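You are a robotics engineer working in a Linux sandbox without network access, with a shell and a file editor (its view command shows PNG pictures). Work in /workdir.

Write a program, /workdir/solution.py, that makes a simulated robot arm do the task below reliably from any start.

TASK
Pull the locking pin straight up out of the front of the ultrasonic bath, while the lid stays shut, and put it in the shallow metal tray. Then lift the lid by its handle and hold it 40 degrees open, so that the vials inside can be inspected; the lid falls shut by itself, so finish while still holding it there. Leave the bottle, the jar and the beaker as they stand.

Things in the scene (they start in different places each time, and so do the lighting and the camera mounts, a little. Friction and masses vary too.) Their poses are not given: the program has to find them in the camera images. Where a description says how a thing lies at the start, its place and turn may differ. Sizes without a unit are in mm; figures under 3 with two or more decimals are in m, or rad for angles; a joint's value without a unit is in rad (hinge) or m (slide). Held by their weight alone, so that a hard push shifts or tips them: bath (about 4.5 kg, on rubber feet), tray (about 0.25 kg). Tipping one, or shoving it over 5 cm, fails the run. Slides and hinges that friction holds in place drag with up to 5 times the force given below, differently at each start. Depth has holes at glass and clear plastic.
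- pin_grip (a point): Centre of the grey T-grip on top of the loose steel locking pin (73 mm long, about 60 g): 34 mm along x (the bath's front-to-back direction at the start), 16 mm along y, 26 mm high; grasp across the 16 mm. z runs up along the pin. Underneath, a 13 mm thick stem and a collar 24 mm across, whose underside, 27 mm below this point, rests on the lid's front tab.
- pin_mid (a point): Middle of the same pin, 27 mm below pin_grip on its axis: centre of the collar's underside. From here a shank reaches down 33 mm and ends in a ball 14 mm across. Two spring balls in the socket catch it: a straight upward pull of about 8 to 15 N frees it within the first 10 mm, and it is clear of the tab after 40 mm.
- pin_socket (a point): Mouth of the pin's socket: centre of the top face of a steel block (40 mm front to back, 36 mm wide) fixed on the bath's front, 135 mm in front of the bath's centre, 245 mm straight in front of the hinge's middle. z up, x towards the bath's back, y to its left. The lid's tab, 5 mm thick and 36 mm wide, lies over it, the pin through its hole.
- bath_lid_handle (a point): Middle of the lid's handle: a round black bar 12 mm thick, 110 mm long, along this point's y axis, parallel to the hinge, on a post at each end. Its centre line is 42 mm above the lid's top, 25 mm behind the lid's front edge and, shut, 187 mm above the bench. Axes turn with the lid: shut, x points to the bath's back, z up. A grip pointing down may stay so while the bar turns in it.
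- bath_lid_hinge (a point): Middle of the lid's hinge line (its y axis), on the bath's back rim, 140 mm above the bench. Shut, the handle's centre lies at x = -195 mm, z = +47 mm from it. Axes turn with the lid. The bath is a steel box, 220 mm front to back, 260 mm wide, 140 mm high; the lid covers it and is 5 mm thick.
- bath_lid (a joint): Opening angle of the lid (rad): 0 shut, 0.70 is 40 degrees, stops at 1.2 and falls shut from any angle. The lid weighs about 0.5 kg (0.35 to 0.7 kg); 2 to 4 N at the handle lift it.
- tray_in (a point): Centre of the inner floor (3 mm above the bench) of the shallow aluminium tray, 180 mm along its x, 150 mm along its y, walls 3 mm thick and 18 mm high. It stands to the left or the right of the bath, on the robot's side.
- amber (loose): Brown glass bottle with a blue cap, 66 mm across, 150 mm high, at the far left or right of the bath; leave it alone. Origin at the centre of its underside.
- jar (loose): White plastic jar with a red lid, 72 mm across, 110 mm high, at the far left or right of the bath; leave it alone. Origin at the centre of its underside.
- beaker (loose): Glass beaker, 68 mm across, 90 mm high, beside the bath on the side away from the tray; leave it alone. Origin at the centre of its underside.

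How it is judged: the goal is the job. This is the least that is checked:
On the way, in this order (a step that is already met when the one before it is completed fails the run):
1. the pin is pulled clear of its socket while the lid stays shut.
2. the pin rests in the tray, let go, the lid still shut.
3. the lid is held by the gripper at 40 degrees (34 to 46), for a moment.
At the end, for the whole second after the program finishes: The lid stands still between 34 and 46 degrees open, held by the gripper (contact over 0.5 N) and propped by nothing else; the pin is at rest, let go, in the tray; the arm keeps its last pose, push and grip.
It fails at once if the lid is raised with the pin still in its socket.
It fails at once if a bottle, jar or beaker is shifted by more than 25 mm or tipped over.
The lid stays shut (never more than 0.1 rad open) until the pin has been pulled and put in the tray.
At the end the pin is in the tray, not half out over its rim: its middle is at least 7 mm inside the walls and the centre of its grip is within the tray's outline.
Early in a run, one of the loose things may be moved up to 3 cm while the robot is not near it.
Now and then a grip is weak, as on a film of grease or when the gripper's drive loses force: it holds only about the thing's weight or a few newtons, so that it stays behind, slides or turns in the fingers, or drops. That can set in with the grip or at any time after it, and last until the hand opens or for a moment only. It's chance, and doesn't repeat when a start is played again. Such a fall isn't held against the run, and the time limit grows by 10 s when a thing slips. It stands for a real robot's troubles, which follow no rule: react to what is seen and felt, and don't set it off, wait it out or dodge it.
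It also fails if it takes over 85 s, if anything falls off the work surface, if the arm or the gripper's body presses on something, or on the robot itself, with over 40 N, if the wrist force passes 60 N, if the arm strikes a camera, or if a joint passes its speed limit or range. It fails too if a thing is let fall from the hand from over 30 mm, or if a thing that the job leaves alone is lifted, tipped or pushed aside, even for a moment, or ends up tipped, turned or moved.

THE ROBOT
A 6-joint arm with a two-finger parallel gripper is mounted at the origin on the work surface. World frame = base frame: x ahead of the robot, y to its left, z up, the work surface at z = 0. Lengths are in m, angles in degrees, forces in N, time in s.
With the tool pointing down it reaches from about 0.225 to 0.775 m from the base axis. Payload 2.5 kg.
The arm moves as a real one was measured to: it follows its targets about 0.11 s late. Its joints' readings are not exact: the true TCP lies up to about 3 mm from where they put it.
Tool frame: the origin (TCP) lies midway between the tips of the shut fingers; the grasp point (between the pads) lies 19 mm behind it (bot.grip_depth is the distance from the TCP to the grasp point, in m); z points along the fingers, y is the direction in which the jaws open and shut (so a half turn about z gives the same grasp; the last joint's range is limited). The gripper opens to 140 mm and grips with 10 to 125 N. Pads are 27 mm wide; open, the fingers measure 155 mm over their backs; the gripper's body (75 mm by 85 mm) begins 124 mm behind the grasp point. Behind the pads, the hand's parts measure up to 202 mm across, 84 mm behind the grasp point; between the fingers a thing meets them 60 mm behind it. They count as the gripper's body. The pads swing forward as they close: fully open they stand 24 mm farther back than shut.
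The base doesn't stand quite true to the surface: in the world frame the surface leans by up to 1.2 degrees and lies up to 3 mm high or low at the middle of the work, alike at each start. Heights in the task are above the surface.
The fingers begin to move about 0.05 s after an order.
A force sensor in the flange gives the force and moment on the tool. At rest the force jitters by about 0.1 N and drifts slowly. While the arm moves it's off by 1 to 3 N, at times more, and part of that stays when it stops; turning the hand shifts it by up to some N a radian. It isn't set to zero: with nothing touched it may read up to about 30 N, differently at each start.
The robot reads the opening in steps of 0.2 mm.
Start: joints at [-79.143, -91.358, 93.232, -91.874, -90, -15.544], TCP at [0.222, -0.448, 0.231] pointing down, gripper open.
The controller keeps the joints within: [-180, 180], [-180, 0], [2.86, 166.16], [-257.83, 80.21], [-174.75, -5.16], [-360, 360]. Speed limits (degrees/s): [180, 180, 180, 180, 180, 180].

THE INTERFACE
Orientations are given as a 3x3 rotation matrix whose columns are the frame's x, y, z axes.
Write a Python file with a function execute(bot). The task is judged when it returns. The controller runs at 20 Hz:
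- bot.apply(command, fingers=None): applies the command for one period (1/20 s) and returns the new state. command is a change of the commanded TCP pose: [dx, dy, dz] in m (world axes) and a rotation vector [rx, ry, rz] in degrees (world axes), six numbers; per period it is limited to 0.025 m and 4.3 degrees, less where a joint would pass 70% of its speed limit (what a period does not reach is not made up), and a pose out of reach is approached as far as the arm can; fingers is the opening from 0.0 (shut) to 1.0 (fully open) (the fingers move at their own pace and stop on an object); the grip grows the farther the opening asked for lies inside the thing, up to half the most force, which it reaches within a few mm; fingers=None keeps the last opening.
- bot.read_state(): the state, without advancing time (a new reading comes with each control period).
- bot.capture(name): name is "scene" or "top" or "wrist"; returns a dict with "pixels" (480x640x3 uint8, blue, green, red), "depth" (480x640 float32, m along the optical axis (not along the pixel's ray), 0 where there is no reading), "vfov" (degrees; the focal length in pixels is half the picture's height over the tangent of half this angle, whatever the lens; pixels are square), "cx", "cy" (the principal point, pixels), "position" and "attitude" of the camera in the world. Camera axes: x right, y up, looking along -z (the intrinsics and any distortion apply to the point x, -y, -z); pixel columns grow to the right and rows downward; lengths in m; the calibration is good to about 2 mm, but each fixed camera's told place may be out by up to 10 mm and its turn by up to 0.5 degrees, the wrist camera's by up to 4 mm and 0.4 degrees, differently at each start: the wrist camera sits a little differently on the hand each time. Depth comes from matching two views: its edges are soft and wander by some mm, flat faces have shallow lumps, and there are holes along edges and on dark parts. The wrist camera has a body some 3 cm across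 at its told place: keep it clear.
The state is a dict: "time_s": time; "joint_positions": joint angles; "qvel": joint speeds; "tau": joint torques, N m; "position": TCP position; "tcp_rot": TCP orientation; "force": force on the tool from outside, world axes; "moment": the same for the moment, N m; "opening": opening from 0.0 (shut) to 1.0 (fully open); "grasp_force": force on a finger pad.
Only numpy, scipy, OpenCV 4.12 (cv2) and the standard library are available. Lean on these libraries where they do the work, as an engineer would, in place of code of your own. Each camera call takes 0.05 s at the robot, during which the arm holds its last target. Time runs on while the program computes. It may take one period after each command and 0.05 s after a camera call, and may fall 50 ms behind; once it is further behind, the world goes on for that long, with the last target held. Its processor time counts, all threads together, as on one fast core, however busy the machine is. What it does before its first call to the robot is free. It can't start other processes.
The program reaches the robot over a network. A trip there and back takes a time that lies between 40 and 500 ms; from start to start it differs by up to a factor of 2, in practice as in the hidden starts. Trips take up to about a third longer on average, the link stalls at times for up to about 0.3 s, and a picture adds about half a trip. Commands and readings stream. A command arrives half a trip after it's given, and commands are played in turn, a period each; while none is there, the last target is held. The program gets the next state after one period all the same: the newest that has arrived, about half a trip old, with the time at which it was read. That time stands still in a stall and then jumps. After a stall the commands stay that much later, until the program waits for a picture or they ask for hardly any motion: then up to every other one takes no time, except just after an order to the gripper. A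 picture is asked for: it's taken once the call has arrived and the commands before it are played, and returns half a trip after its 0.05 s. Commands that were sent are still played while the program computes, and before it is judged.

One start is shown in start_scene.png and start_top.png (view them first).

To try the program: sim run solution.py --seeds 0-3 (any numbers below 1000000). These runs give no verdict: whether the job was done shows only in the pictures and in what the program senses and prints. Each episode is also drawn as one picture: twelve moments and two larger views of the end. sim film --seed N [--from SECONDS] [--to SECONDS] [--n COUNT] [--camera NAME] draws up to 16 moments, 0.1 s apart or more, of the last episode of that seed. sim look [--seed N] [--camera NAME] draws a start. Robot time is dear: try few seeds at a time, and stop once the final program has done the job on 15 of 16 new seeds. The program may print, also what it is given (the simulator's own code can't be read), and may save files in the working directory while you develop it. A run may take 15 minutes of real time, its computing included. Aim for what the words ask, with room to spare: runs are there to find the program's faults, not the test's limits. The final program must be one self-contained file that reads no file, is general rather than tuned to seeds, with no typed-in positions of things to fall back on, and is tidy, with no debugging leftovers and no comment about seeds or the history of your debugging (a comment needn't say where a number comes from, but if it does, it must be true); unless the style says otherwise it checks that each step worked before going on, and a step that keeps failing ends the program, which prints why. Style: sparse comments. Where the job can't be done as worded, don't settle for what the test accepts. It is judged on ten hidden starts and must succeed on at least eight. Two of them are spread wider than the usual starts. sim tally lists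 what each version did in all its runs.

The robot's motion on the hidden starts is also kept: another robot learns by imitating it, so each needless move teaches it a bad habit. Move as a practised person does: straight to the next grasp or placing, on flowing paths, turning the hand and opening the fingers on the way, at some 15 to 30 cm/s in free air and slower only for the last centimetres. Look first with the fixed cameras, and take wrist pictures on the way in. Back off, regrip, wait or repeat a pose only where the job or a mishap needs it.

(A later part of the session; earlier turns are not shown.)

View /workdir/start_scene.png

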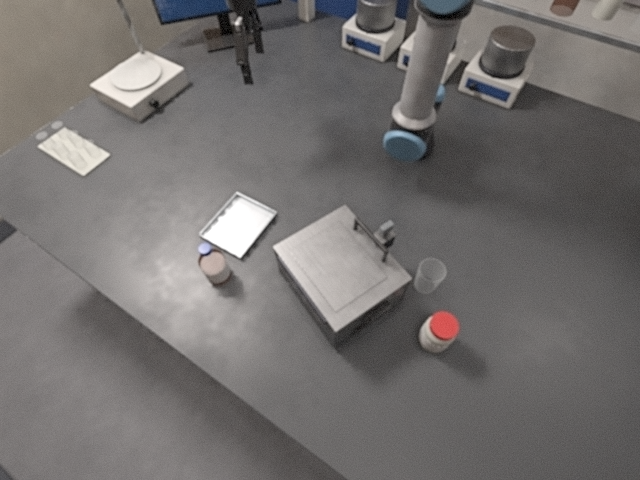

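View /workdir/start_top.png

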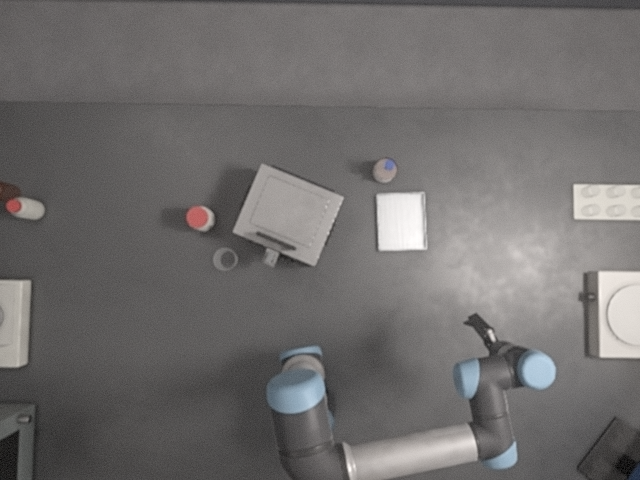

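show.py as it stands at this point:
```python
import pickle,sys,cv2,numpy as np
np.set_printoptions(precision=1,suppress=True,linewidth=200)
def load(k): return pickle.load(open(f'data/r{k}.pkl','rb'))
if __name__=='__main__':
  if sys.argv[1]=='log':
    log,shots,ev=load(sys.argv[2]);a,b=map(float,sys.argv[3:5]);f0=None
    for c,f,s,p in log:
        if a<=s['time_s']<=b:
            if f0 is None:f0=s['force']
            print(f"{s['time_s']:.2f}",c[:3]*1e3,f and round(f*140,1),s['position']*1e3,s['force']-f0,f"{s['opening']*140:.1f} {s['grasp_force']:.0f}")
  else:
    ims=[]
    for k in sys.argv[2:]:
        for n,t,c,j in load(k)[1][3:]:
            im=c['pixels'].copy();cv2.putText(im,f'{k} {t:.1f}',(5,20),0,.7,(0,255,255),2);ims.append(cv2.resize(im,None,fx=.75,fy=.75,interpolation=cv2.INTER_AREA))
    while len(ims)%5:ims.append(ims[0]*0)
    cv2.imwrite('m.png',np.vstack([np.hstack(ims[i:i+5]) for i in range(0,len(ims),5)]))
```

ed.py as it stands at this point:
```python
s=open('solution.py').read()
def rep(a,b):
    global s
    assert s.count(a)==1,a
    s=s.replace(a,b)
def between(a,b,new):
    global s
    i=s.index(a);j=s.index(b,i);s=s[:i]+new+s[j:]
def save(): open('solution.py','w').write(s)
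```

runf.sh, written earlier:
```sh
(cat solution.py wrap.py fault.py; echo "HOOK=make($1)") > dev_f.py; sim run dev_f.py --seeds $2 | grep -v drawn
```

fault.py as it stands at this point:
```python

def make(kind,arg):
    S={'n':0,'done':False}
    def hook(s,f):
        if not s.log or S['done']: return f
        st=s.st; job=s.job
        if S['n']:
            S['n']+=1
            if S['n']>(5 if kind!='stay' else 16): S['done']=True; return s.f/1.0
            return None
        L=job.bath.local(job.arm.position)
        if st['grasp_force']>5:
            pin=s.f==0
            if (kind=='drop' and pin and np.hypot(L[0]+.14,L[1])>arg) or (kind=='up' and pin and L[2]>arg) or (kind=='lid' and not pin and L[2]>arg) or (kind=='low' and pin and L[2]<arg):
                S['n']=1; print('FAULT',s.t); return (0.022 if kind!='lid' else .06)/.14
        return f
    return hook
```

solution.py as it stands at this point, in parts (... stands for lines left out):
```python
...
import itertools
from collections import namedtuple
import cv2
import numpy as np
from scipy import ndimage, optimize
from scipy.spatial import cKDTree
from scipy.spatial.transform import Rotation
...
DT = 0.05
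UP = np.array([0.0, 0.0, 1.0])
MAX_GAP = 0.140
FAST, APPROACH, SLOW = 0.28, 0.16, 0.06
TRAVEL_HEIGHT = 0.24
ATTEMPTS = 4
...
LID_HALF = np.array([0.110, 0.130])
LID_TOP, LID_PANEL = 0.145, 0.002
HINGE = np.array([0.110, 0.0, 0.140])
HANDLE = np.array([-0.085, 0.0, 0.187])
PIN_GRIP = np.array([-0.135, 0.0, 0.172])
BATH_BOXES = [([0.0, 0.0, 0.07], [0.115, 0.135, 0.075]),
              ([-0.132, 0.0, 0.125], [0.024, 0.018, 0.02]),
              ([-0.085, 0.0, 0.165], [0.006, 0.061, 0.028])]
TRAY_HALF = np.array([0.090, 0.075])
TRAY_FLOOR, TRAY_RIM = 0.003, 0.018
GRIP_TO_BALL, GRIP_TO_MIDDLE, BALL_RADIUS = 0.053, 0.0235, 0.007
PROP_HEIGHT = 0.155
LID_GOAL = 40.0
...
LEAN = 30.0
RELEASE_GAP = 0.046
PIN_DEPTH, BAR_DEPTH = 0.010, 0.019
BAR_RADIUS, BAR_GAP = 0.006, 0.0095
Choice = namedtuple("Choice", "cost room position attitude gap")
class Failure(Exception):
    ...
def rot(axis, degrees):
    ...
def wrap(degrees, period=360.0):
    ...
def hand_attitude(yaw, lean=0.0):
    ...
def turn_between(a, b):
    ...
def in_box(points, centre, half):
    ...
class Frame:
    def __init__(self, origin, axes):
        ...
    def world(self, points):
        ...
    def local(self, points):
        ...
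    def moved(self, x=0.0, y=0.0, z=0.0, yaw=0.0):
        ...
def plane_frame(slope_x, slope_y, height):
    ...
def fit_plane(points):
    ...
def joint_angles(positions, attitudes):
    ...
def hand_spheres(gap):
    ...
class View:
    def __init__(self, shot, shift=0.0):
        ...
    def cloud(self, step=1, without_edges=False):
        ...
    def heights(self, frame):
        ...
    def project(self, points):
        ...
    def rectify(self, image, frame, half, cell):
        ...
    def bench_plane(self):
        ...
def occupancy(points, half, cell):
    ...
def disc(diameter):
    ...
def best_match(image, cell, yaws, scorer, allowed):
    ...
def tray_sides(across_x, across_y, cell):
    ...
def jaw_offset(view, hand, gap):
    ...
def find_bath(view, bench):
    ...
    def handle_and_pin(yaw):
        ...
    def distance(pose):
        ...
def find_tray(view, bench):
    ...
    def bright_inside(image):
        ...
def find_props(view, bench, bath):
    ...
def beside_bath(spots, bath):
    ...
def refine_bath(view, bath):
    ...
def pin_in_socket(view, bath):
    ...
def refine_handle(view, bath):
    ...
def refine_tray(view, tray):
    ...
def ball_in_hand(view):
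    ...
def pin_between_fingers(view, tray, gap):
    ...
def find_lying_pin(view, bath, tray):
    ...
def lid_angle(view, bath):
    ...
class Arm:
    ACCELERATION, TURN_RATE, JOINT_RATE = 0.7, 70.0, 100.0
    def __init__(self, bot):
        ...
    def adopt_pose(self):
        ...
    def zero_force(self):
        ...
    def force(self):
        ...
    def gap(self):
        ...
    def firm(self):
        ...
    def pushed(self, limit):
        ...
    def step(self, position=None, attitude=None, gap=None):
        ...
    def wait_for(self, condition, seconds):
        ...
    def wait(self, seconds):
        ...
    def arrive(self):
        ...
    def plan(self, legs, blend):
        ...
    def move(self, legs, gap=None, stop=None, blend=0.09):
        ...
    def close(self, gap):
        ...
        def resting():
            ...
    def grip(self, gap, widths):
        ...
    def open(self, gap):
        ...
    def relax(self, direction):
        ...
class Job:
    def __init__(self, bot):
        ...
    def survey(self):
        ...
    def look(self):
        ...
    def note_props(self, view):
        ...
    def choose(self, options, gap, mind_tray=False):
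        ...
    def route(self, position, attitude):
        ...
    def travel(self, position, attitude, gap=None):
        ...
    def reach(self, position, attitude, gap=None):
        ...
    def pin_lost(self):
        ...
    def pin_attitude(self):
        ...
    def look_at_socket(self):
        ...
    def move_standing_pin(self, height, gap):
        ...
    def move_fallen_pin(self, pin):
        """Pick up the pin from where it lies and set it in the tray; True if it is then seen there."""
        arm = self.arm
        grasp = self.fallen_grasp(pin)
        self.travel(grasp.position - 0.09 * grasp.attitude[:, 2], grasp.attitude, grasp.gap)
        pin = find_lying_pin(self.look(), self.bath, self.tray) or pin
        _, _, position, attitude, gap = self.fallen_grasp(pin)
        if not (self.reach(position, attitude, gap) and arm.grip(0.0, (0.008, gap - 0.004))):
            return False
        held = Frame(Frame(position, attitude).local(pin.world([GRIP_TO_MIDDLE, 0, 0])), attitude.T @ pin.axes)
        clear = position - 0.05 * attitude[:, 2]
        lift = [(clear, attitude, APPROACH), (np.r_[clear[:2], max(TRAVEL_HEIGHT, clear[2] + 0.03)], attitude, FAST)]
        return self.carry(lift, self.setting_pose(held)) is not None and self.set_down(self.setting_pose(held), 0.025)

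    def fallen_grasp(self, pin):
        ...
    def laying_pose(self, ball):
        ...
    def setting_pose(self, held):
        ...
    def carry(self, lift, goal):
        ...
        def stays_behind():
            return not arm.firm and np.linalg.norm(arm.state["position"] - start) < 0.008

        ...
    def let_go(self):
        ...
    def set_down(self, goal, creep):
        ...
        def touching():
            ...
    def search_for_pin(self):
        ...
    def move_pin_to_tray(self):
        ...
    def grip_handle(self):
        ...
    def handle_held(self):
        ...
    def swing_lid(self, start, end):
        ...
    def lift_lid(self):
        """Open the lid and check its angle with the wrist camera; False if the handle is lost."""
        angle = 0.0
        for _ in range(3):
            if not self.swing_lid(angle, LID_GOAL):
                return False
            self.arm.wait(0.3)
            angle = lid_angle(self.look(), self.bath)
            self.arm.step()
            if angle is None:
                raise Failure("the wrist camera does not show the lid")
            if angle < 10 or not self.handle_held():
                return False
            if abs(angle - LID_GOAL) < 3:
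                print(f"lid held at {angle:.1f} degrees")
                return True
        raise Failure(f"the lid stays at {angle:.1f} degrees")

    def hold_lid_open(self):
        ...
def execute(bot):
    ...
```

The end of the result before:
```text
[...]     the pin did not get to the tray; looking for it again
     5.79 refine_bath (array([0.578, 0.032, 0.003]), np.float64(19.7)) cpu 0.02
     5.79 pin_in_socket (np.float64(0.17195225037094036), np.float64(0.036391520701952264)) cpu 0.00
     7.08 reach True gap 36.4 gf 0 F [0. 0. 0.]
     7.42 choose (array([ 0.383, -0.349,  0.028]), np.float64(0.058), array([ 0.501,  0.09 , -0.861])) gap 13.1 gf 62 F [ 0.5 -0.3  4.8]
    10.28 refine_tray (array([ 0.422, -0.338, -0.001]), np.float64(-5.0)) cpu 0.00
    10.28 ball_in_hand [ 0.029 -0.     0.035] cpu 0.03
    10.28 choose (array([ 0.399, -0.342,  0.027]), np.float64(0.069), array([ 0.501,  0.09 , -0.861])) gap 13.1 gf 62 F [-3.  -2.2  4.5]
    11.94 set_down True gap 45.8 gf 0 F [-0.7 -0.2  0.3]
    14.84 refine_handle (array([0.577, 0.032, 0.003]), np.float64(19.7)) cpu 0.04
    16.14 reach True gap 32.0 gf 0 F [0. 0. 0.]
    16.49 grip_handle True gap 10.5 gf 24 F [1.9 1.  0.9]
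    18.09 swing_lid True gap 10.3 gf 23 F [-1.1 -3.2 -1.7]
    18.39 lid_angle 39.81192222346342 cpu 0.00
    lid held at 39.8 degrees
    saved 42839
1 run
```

```bash
cd /workdir; python3 show.py im 39333 43409; python3 show.py log 39333 11.4 13 | cut -c1-130; python3 show.py log 39333 17.3 21.6 | awk 'NR%2'| cut -c1-130
```

View /workdir/m.png

```text
11.63 [0. 0. 0.] None [315.6 190.2   7.4] [0. 0. 0.] 55.9 0
11.68 [0. 0. 0.] None [315.6 190.2   7.4] [-0.   0.2  0.1] 55.9 0
11.73 [0. 0. 0.] None [315.6 190.2   7.4] [-0.1  0.1 -0. ] 52.0 0
11.78 [0. 0. 0.] None [315.6 190.2   7.4] [-0.1  0.6  0.1] 42.0 0
11.83 [0. 0. 0.] None [315.8 190.3   7.6] [-2.8  0.3 10.4] 30.4 62
11.88 [0. 0. 0.] None [316.  190.4   7.7] [-1.1  1.4  6.3] 30.4 61
11.93 [0. 0. 0.] None [316.  190.4   7.7] [-0.8  1.4  6.1] 30.4 61
11.93 [-0.  -0.   0.9] None [316.  190.4   7.7] [-0.8  1.4  6.1] 30.4 61
12.03 [-0.  -0.   2.6] None [316.  190.3   7.7] [-0.6  0.8  5.7] 30.4 62
12.07 [-0.  -0.   4.3] None [316.  190.3   7.7] [0.2 1.1 0.3] 31.4 49
12.13 [-0. -0.  6.] None [315.7 190.2   7.5] [-0.5  1.  -0.2] 33.7 5
12.18 [0. 0. 0.] 53.7 [315.6 190.2   7.4] [ 0.1  0.7 -0.5] 33.9 2
12.23 [0. 0. 0.] None [315.6 190.2   7.4] [-0.3  0.9 -0.4] 33.9 1
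12.28 [0. 0. 0.] None [315.6 190.2   7.5] [ 0.1  0.7 -0.8] 33.9 1
12.33 [0. 0. 0.] None [315.5 190.2   8.2] [-0.2  1.2 -0.9] 33.9 1
12.38 [0. 0. 0.] None [315.4 190.1  10.1] [-1.7  1.4 -0.9] 33.9 1
12.43 [0. 0. 0.] None [315.3 190.1  12.8] [-1.1  1.3 -1.3] 33.9 1
12.48 [0. 0. 0.] None [315.6 190.1  17.4] [-1.5  1.3  0.6] 37.8 0
12.53 [0. 0. 0.] None [315.8 190.2  19.7] [-1.1  1.4  0.9] 50.0 0
12.57 [0. 0. 0.] None [315.7 190.2  20.6] [-1.4  1.9  0.3] 53.5 0
12.63 [0.  0.  0.9] 140.0 [315.6 190.1  21. ] [-0.9  2.1 -0.2] 53.6 0
12.68 [0.  0.  2.6] None [315.6 190.1  21.1] [-0.6  2.4 -0.2] 53.6 0
12.73 [0.  0.  4.3] None [315.6 190.1  21.2] [-0.9  2.4 -0.1] 53.6 0
12.78 [0. 0. 6.] None [315.5 190.1  21.2] [-0.6  2.5  0.1] 53.6 0
12.82 [0.  0.  7.7] None [315.5 190.1  21.2] [-1.   2.2  0.1] 53.6 0
12.88 [0.  0.  9.5] None [315.5 190.1  21.2] [-0.6  2.3  0.3] 53.6 0
12.93 [ 0.   0.  11.2] None [315.4 190.1  21.3] [-1.2  2.3 -0.2] 57.8 0
12.97 [ 0.   0.  12.9] None [315.4 190.1  21.8] [-1.4  2.4 -0.5] 67.7 0
17.35 [0. 0. 0.] None [313.9 189.6   7.4] [0. 0. 0.] 50.1 0
17.45 [0. 0. 0.] None [314.2 189.7   7.6] [-1.2  0.3  8. ] 30.4 62
17.55 [0. 0. 0.] None [314.3 189.7   7.7] [-0.5  0.5  6.4] 30.4 61
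17.65 [-0.  -0.   2.6] None [314.3 189.7   7.7] [-0.5 -0.   5.5] 30.4 61
17.74 [-0.  -0.   6.1] None [313.8 189.6   8.2] [ 0.  -0.2 -2.1] 33.2 14
17.85 [-0.1 -0.   8. ] None [313.6 189.5  14.2] [-0.3  0.4 -3.1] 33.2 13
17.95 [-0. -0.  8.] None [313.6 189.4  26.2] [ 0.7  0.2 -1.4] 33.2 13
18.05 [-0.  -0.   9.6] None [313.8 189.4  41.5] [ 0.8 -0.  -0.5] 33.2 13
18.15 [-0.  -0.  13.1] None [313.7 189.4  57.8] [-0.6  0.2 -1.7] 33.2 13
18.24 [ 0.  0. 14.] None [313.6 189.3  76. ] [ 0.4  0.  -1.3] 33.2 13
18.35 [ 0.  0. 14.] None [313.8 189.3 103.4] [-0.4  0.1 -1.3] 33.2 13
18.45 [ 1.5  0.7 12.3] None [314.  189.3 131. ] [-0.8  0.2 -1.1] 33.2 13
18.54 [ 3.5  1.7 10.1] None [314.6 189.6 156. ] [-0.5 -0.2  0.3] 33.2 13
18.65 [5.4 2.6 7.9] None [318.1 191.3 182.4] [ 0.2  0.3 -0.5] 33.2 13
18.75 [7.4 3.6 5.8] None [325.1 194.7 202.5] [-0.4 -0.9 -0.5] 33.2 13
18.85 [8.4 4.  2.5] None [336.  200.  218.3] [ 0.4 -0.5  0.1] 33.2 13
18.95 [ 8.4  4.  -1.8] None [350.6 207.  229.4] [-0.5 -0.6  0.8] 33.2 13
19.05 [ 7.7  3.7 -5.4] None [367.  214.9 233.7] [-0.3 -0.5 -0.7] 33.2 13
19.14 [ 5.7  2.8 -7.6] None [382.1 222.2 230.4] [ 1.4 -1.  -0.4] 33.2 13
19.24 [ 3.8  1.8 -9.8] None [397.  229.4 220.3] [0.9 0.3 0.2] 33.2 13
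19.34 [  1.8   0.9 -11.9] None [408.6 235.1 205.2] [1.  0.5 0.6] 33.2 13
19.45 [  0.1   0.  -13. ] None [416.9 239.1 184.1] [ 0.3 -0.2 -0.5] 33.2 13
19.55 [ 0.   0.  -9.6] None [420.5 240.8 160.3] [ 0.9  0.2 -0.6] 33.2 13
19.64 [ 0.   0.  -6.1] None [421.1 241.2 138.1] [-0.6 -0.5 -1.5] 33.2 13
19.73 [ 0.   0.  -2.6] None [421.1 241.2 120.3] [ 1.3  0.4 -2.1] 33.2 13
20.00 [ 0.  -0.  -0.9] None [421.  241.2  99.9] [-0.2 -0.1 -0.8] 33.2 13
20.10 [ 0.1 -0.1 -4.2] None [421.2 241.2  99.4] [ 0.1  0.1 -0.2] 33.2 13
20.21 [ 0.2 -0.3 -7.5] None [421.4 241.1  95.9] [0.7 1.  1.2] 33.2 13
20.30 [ 0.2 -0.3 -7.8] None [421.8 240.9  87.7] [-0.   0.4  0.7] 33.2 13
20.41 [ 0.2 -0.2 -6.7] None [422.2 240.4  72.7] [ 0.3  0.5 -1.2] 33.2 13
20.50 [ 0.1 -0.1 -3.3] None [422.5 239.9  59.6] [ 0.1 -0.3 -0.9] 33.2 13
20.60 [ 0.  -0.  -1.8] None [422.6 239.5  47.1] [ 0.7 -0.5 -1. ] 33.2 13
20.70 [ 0.  -0.  -1.8] None [422.7 239.3  39.9] [-0.2 -0.6 -1. ] 33.2 13
20.79 [ 0.  -0.  -1.8] None [422.9 239.3  36.1] [ 0.8  0.4 -0.6] 33.2 13
20.89 [ 0.  -0.  -1.8] None [422.9 239.2  32.5] [ 0.5 -0.  -0.7] 33.2 13
21.01 [ 0.  -0.  -1.8] None [423.  239.2  28.3] [ 0.1  0.4 -0.4] 33.2 13
21.11 [ 0.  -0.  -1.8] None [423.  239.2  24.8] [ 0.1  0.1 -0.5] 33.2 13
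21.20 [ 0.  -0.  -1.7] None [423.  239.1  21.6] [ 0.5 -0.9 -0.1] 33.2 13
21.30 [0. 0. 0.] None [423.  239.1  18. ] [ 0.2  0.  -0.9] 33.2 13
21.41 [0. 0. 0.] 53.2 [422.9 239.1  15.1] [ 0.3 -0.4 -0.8] 33.2 13
21.50 [0. 0. 0.] None [423.  239.1  14.5] [0.2 0.  0.3] 37.4 0
21.60 [0. 0. 0.] None [423.1 239.1  14.4] [ 0.3 -0.2  0.2] 53.1 0
```

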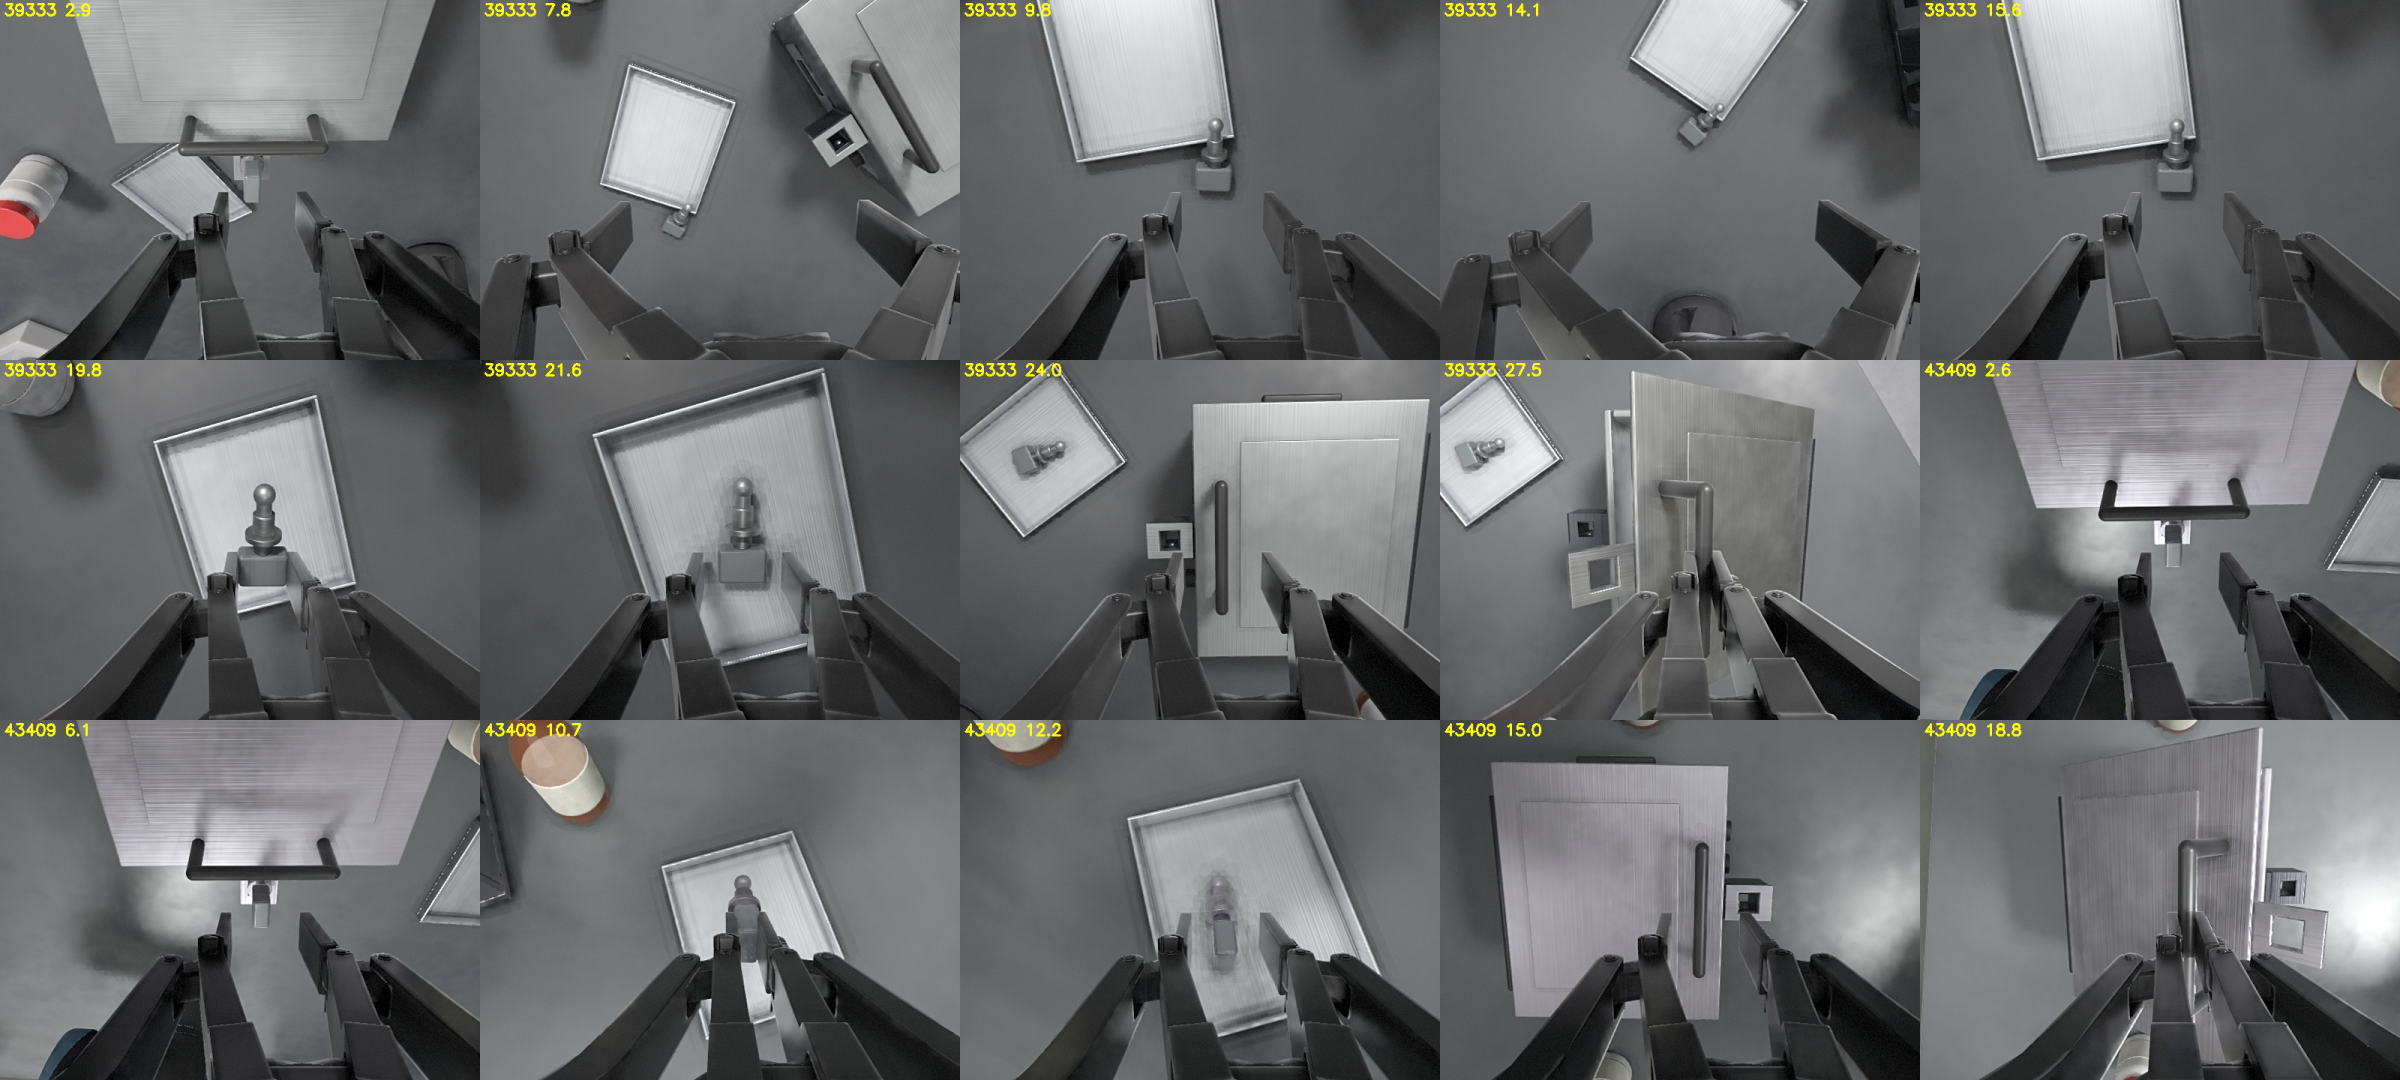

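```bash
cd /workdir; python3 - <<'E'
from ed import *
rep('''np.linalg.norm(arm.state["position"] - start) < 0.008''','''np.linalg.norm(arm.position - start) < 0.025''')
rep('''        return self.carry(lift, self.setting_pose(held)) is not None and self.set_down(self.setting_pose(held), 0.025)
''','''        view = self.carry(lift, self.setting_pose(held))
        if view is None:
            return False
        ball = ball_in_hand(view)
        droop = 0.035 if ball is None else max(0, -(arm.attitude @ ball)[2])
        return self.set_down(self.setting_pose(held), 0.02 + droop)
''')
rep('''            if abs(angle - LID_GOAL) < 3:''','''            if not self.arm.firm:
                self.swing_lid(angle, 4.0)
                return False
            if abs(angle - LID_GOAL) < 3:''')
rep("False if the handle is lost.","False if the handle must be taken again.")
save()
f=open('fault.py').read()
f=f.replace("(kind=='low' and pin and L[2]<arg)","(kind=='low' and pin and L[2]<arg and abs(L[1])>.1)")
f=f.replace("        if st['grasp_force']>5:","""        if kind=='weak' and s.f and s.f>.01 and st['grasp_force']>5 and L[2]>arg:
            S['done']=True; print('FAULT',s.t); return .0117/.14
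        if st['grasp_force']>5:""")
open('fault.py','w').write(f)
E
sh runf.sh "'weak',.19" 9 | cut -c1-150; sh runf.sh "'low',.2" 10| cut -c1-150; sh runf.sh "'drop',.06" 121| cut -c1-150
```

```text
seed 9: ran (23.32 s, 0.05 s of it while the program computed)
  peaks (forces smoothed over 0.04 s; joint_speed as a share of its limit): {'wrist_N': 10.14, 'joint_speed': 0.55}
  printed:
     2.85 refine_bath (array([0.648, 0.011, 0.004]), np.float64(11.2)) cpu 0.02
     2.85 pin_in_socket (np.float64(0.17160955592715174), np.float64(0.03617976089328995)) cpu 0.00
     4.29 reach True gap 36.2 gf 0 F [0. 0. 0.]
     4.65 choose (array([ 0.478, -0.382,  0.03 ]), np.float64(0.059), array([ 0.509,  0.047, -0.86 ])) gap 12.9 gf 62 F [ 0.8 -0.3  3.6]
     7.59 refine_tray (array([ 0.509, -0.375,  0.001]), np.float64(-8.0)) cpu 0.01
     7.59 ball_in_hand [0.027 0.    0.036] cpu 0.04
     7.59 choose (array([ 0.486, -0.378,  0.029]), np.float64(0.067), array([ 0.507,  0.065, -0.86 ])) gap 12.9 gf 62 F [-0.8 -1.3  0.6]
     9.10 set_down True gap 45.8 gf 0 F [0.7 0.7 1.2]
    11.82 refine_handle (array([0.644, 0.01 , 0.005]), np.float64(11.2)) cpu 0.04
    13.18 reach True gap 32.0 gf 0 F [0. 0. 0.]
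    13.57 grip_handle True gap 10.5 gf 24 F [-0.1  0.2  1.3]
    FAULT 14.025
    15.17 swing_lid True gap 11.8 gf 3 F [-0.3 -1.6 -1.4]
    15.47 lid_angle 39.874134897341584 cpu 0.00
    17.20 swing_lid True gap 11.8 gf 3 F [-2.5  0.4 -2.8]
    the lid is not held open; taking the handle again
    18.16 refine_handle (array([0.644, 0.01 , 0.005]), np.float64(11.2)) cpu 0.03
    19.50 reach True gap 32.0 gf 0 F [0. 0. 0.]
    19.84 grip_handle True gap 10.5 gf 24 F [-0.9  0.2  1.3]
    21.44 swing_lid True gap 10.3 gf 23 F [-2.5 -1.8 -4. ]
    21.75 lid_angle 39.81935841697918 cpu 0.00
    lid held at 39.8 degrees
    saved 41090
1 run
seed 10: ran (17.12 s, 0.32 s of it while the program computed)
  peaks (forces smoothed over 0.04 s; joint_speed as a share of its limit): {'wrist_N': 10.04, 'joint_speed': 0.51}
  printed:
     3.04 refine_bath (array([0.624, 0.07 , 0.   ]), np.float64(0.9)) cpu 0.02
     3.04 pin_in_socket (np.float64(0.1725344346099812), np.float64(0.035906297462703594)) cpu 0.00
     4.51 reach True gap 35.9 gf 0 F [0. 0. 0.]
     5.06 choose (array([0.382, 0.325, 0.03 ]), np.float64(0.148), array([ 0.51 ,  0.008, -0.86 ])) gap 13.4 gf 62 F [-0.1  0.1  3. ]
    FAULT 7.1583
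     7.66 refine_tray (array([ 0.41 ,  0.301, -0.002]), np.float64(-2.0)) cpu 0.01
     7.66 ball_in_hand None cpu 0.04
     7.66 choose (array([0.413, 0.301, 0.054]), np.float64(0.109), array([ 0.51 , -0.009, -0.86 ])) gap 17.9 gf 0 F [ 2.4  0.7 -2.3]
     8.36 set_down False gap 44.5 gf 0 F [-0.7  0.6  1.5]
    the pin did not get to the tray; looking for it again
     9.76 pin_in_socket None cpu 0.00
     9.76 refine_tray (array([ 0.408,  0.301, -0.001]), np.float64(-2.0)) cpu 0.01
     9.76 find_lying_pin (array([0.341, 0.3  , 0.001]), np.float64(42.9)) cpu 0.24
    11.64 refine_handle (array([ 0.625,  0.07 , -0.   ]), np.float64(0.9)) cpu 0.04
    12.89 reach True gap 32.0 gf 0 F [0. 0. 0.]
    13.64 grip_handle True gap 10.5 gf 25 F [4.7 0.3 0.2]
    15.23 swing_lid True gap 10.5 gf 24 F [-2.5  0.9 -2.9]
    15.54 lid_angle 39.69517047837365 cpu 0.00
    lid held at 39.7 degrees
    saved 43515
1 run
seed 121: ran (24.99 s, 0.47 s of it while the program computed)
  peaks (forces smoothed over 0.04 s; joint_speed as a share of its limit): {'wrist_N': 10.24, 'joint_speed': 0.31}
  printed:
     3.12 refine_bath (array([ 0.609, -0.024,  0.002]), np.float64(-18.1)) cpu 0.02
     3.12 pin_in_socket (np.float64(0.17191852165759614), np.float64(0.035639995636325)) cpu 0.00
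     4.53 reach True gap 35.7 gf 0 F [0. 0. 0.]
     4.91 choose (array([ 0.547, -0.41 ,  0.031]), np.float64(0.087), array([ 0.509,  0.003, -0.861])) gap 12.9 gf 62 F [ 0.2 -0.1  3.6]
    FAULT 6.1167
    the pin did not get to the tray; looking for it again
     7.76 pin_in_socket None cpu 0.00
     7.76 refine_tray (array([ 0.593, -0.387,  0.003]), np.float64(2.0)) cpu 0.00
     7.76 find_lying_pin (array([ 0.387, -0.044,  0.002]), np.float64(-54.1)) cpu 0.18
     7.76 choose (array([ 0.387, -0.044,  0.007]), np.float64(0.009), array([ 0.01 ,  0.003, -1.   ])) gap 139.9 gf 0 F [ 1.1 -0.2  1. ]
     7.76 choose (array([ 0.401, -0.063,  0.012]), np.float64(0.02), array([ 0.287,  0.203, -0.936])) gap 139.9 gf 0 F [ 1.1 -0.2  1. ]
     9.78 find_lying_pin (array([ 0.388, -0.048,  0.002]), np.float64(-42.1)) cpu 0.22
     9.78 choose (array([ 0.388, -0.048,  0.007]), np.float64(0.012), array([ 0.01 ,  0.003, -1.   ])) gap 55.9 gf 0 F [-1.3  0.6 -1.3]
     9.78 choose (array([ 0.405, -0.064,  0.015]), np.float64(0.012), array([ 0.393,  0.428, -0.814])) gap 55.9 gf 0 F [-1.3  0.6 -1.3]
    11.43 reach True gap 55.9 gf 0 F [0. 0. 0.]
    11.82 choose (array([ 0.57 , -0.388,  0.014]), np.float64(0.035), array([ 0.01 ,  0.003, -1.   ])) gap 29.9 gf 62 F [0.  1.1 6.8]
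    15.03 refine_tray (array([ 0.591, -0.387,  0.002]), np.float64(4.0)) cpu 0.00
    15.03 ball_in_hand [ 0.056 -0.    -0.009] cpu 0.03
    15.03 choose (array([ 0.568, -0.389,  0.013]), np.float64(0.038), array([ 0.01 ,  0.003, -1.   ])) gap 29.9 gf 61 F [ 1.2 -0.5 -1.1]
    16.79 set_down True gap 49.6 gf 0 F [-0.2  0.9  1.4]
    19.71 refine_handle (array([ 0.604, -0.022,  0.005]), np.float64(-18.1)) cpu 0.04
    21.12 reach True gap 32.0 gf 0 F [0. 0. 0.]
    21.47 grip_handle True gap 10.5 gf 24 F [ 1.5 -0.2  0.8]
    23.07 swing_lid True gap 10.3 gf 22 F [-3.5 -3.2 -2.4]
    23.36 lid_angle 39.797478590240146 cpu 0.00
    lid held at 39.8 degrees
    saved 40604
1 run
```

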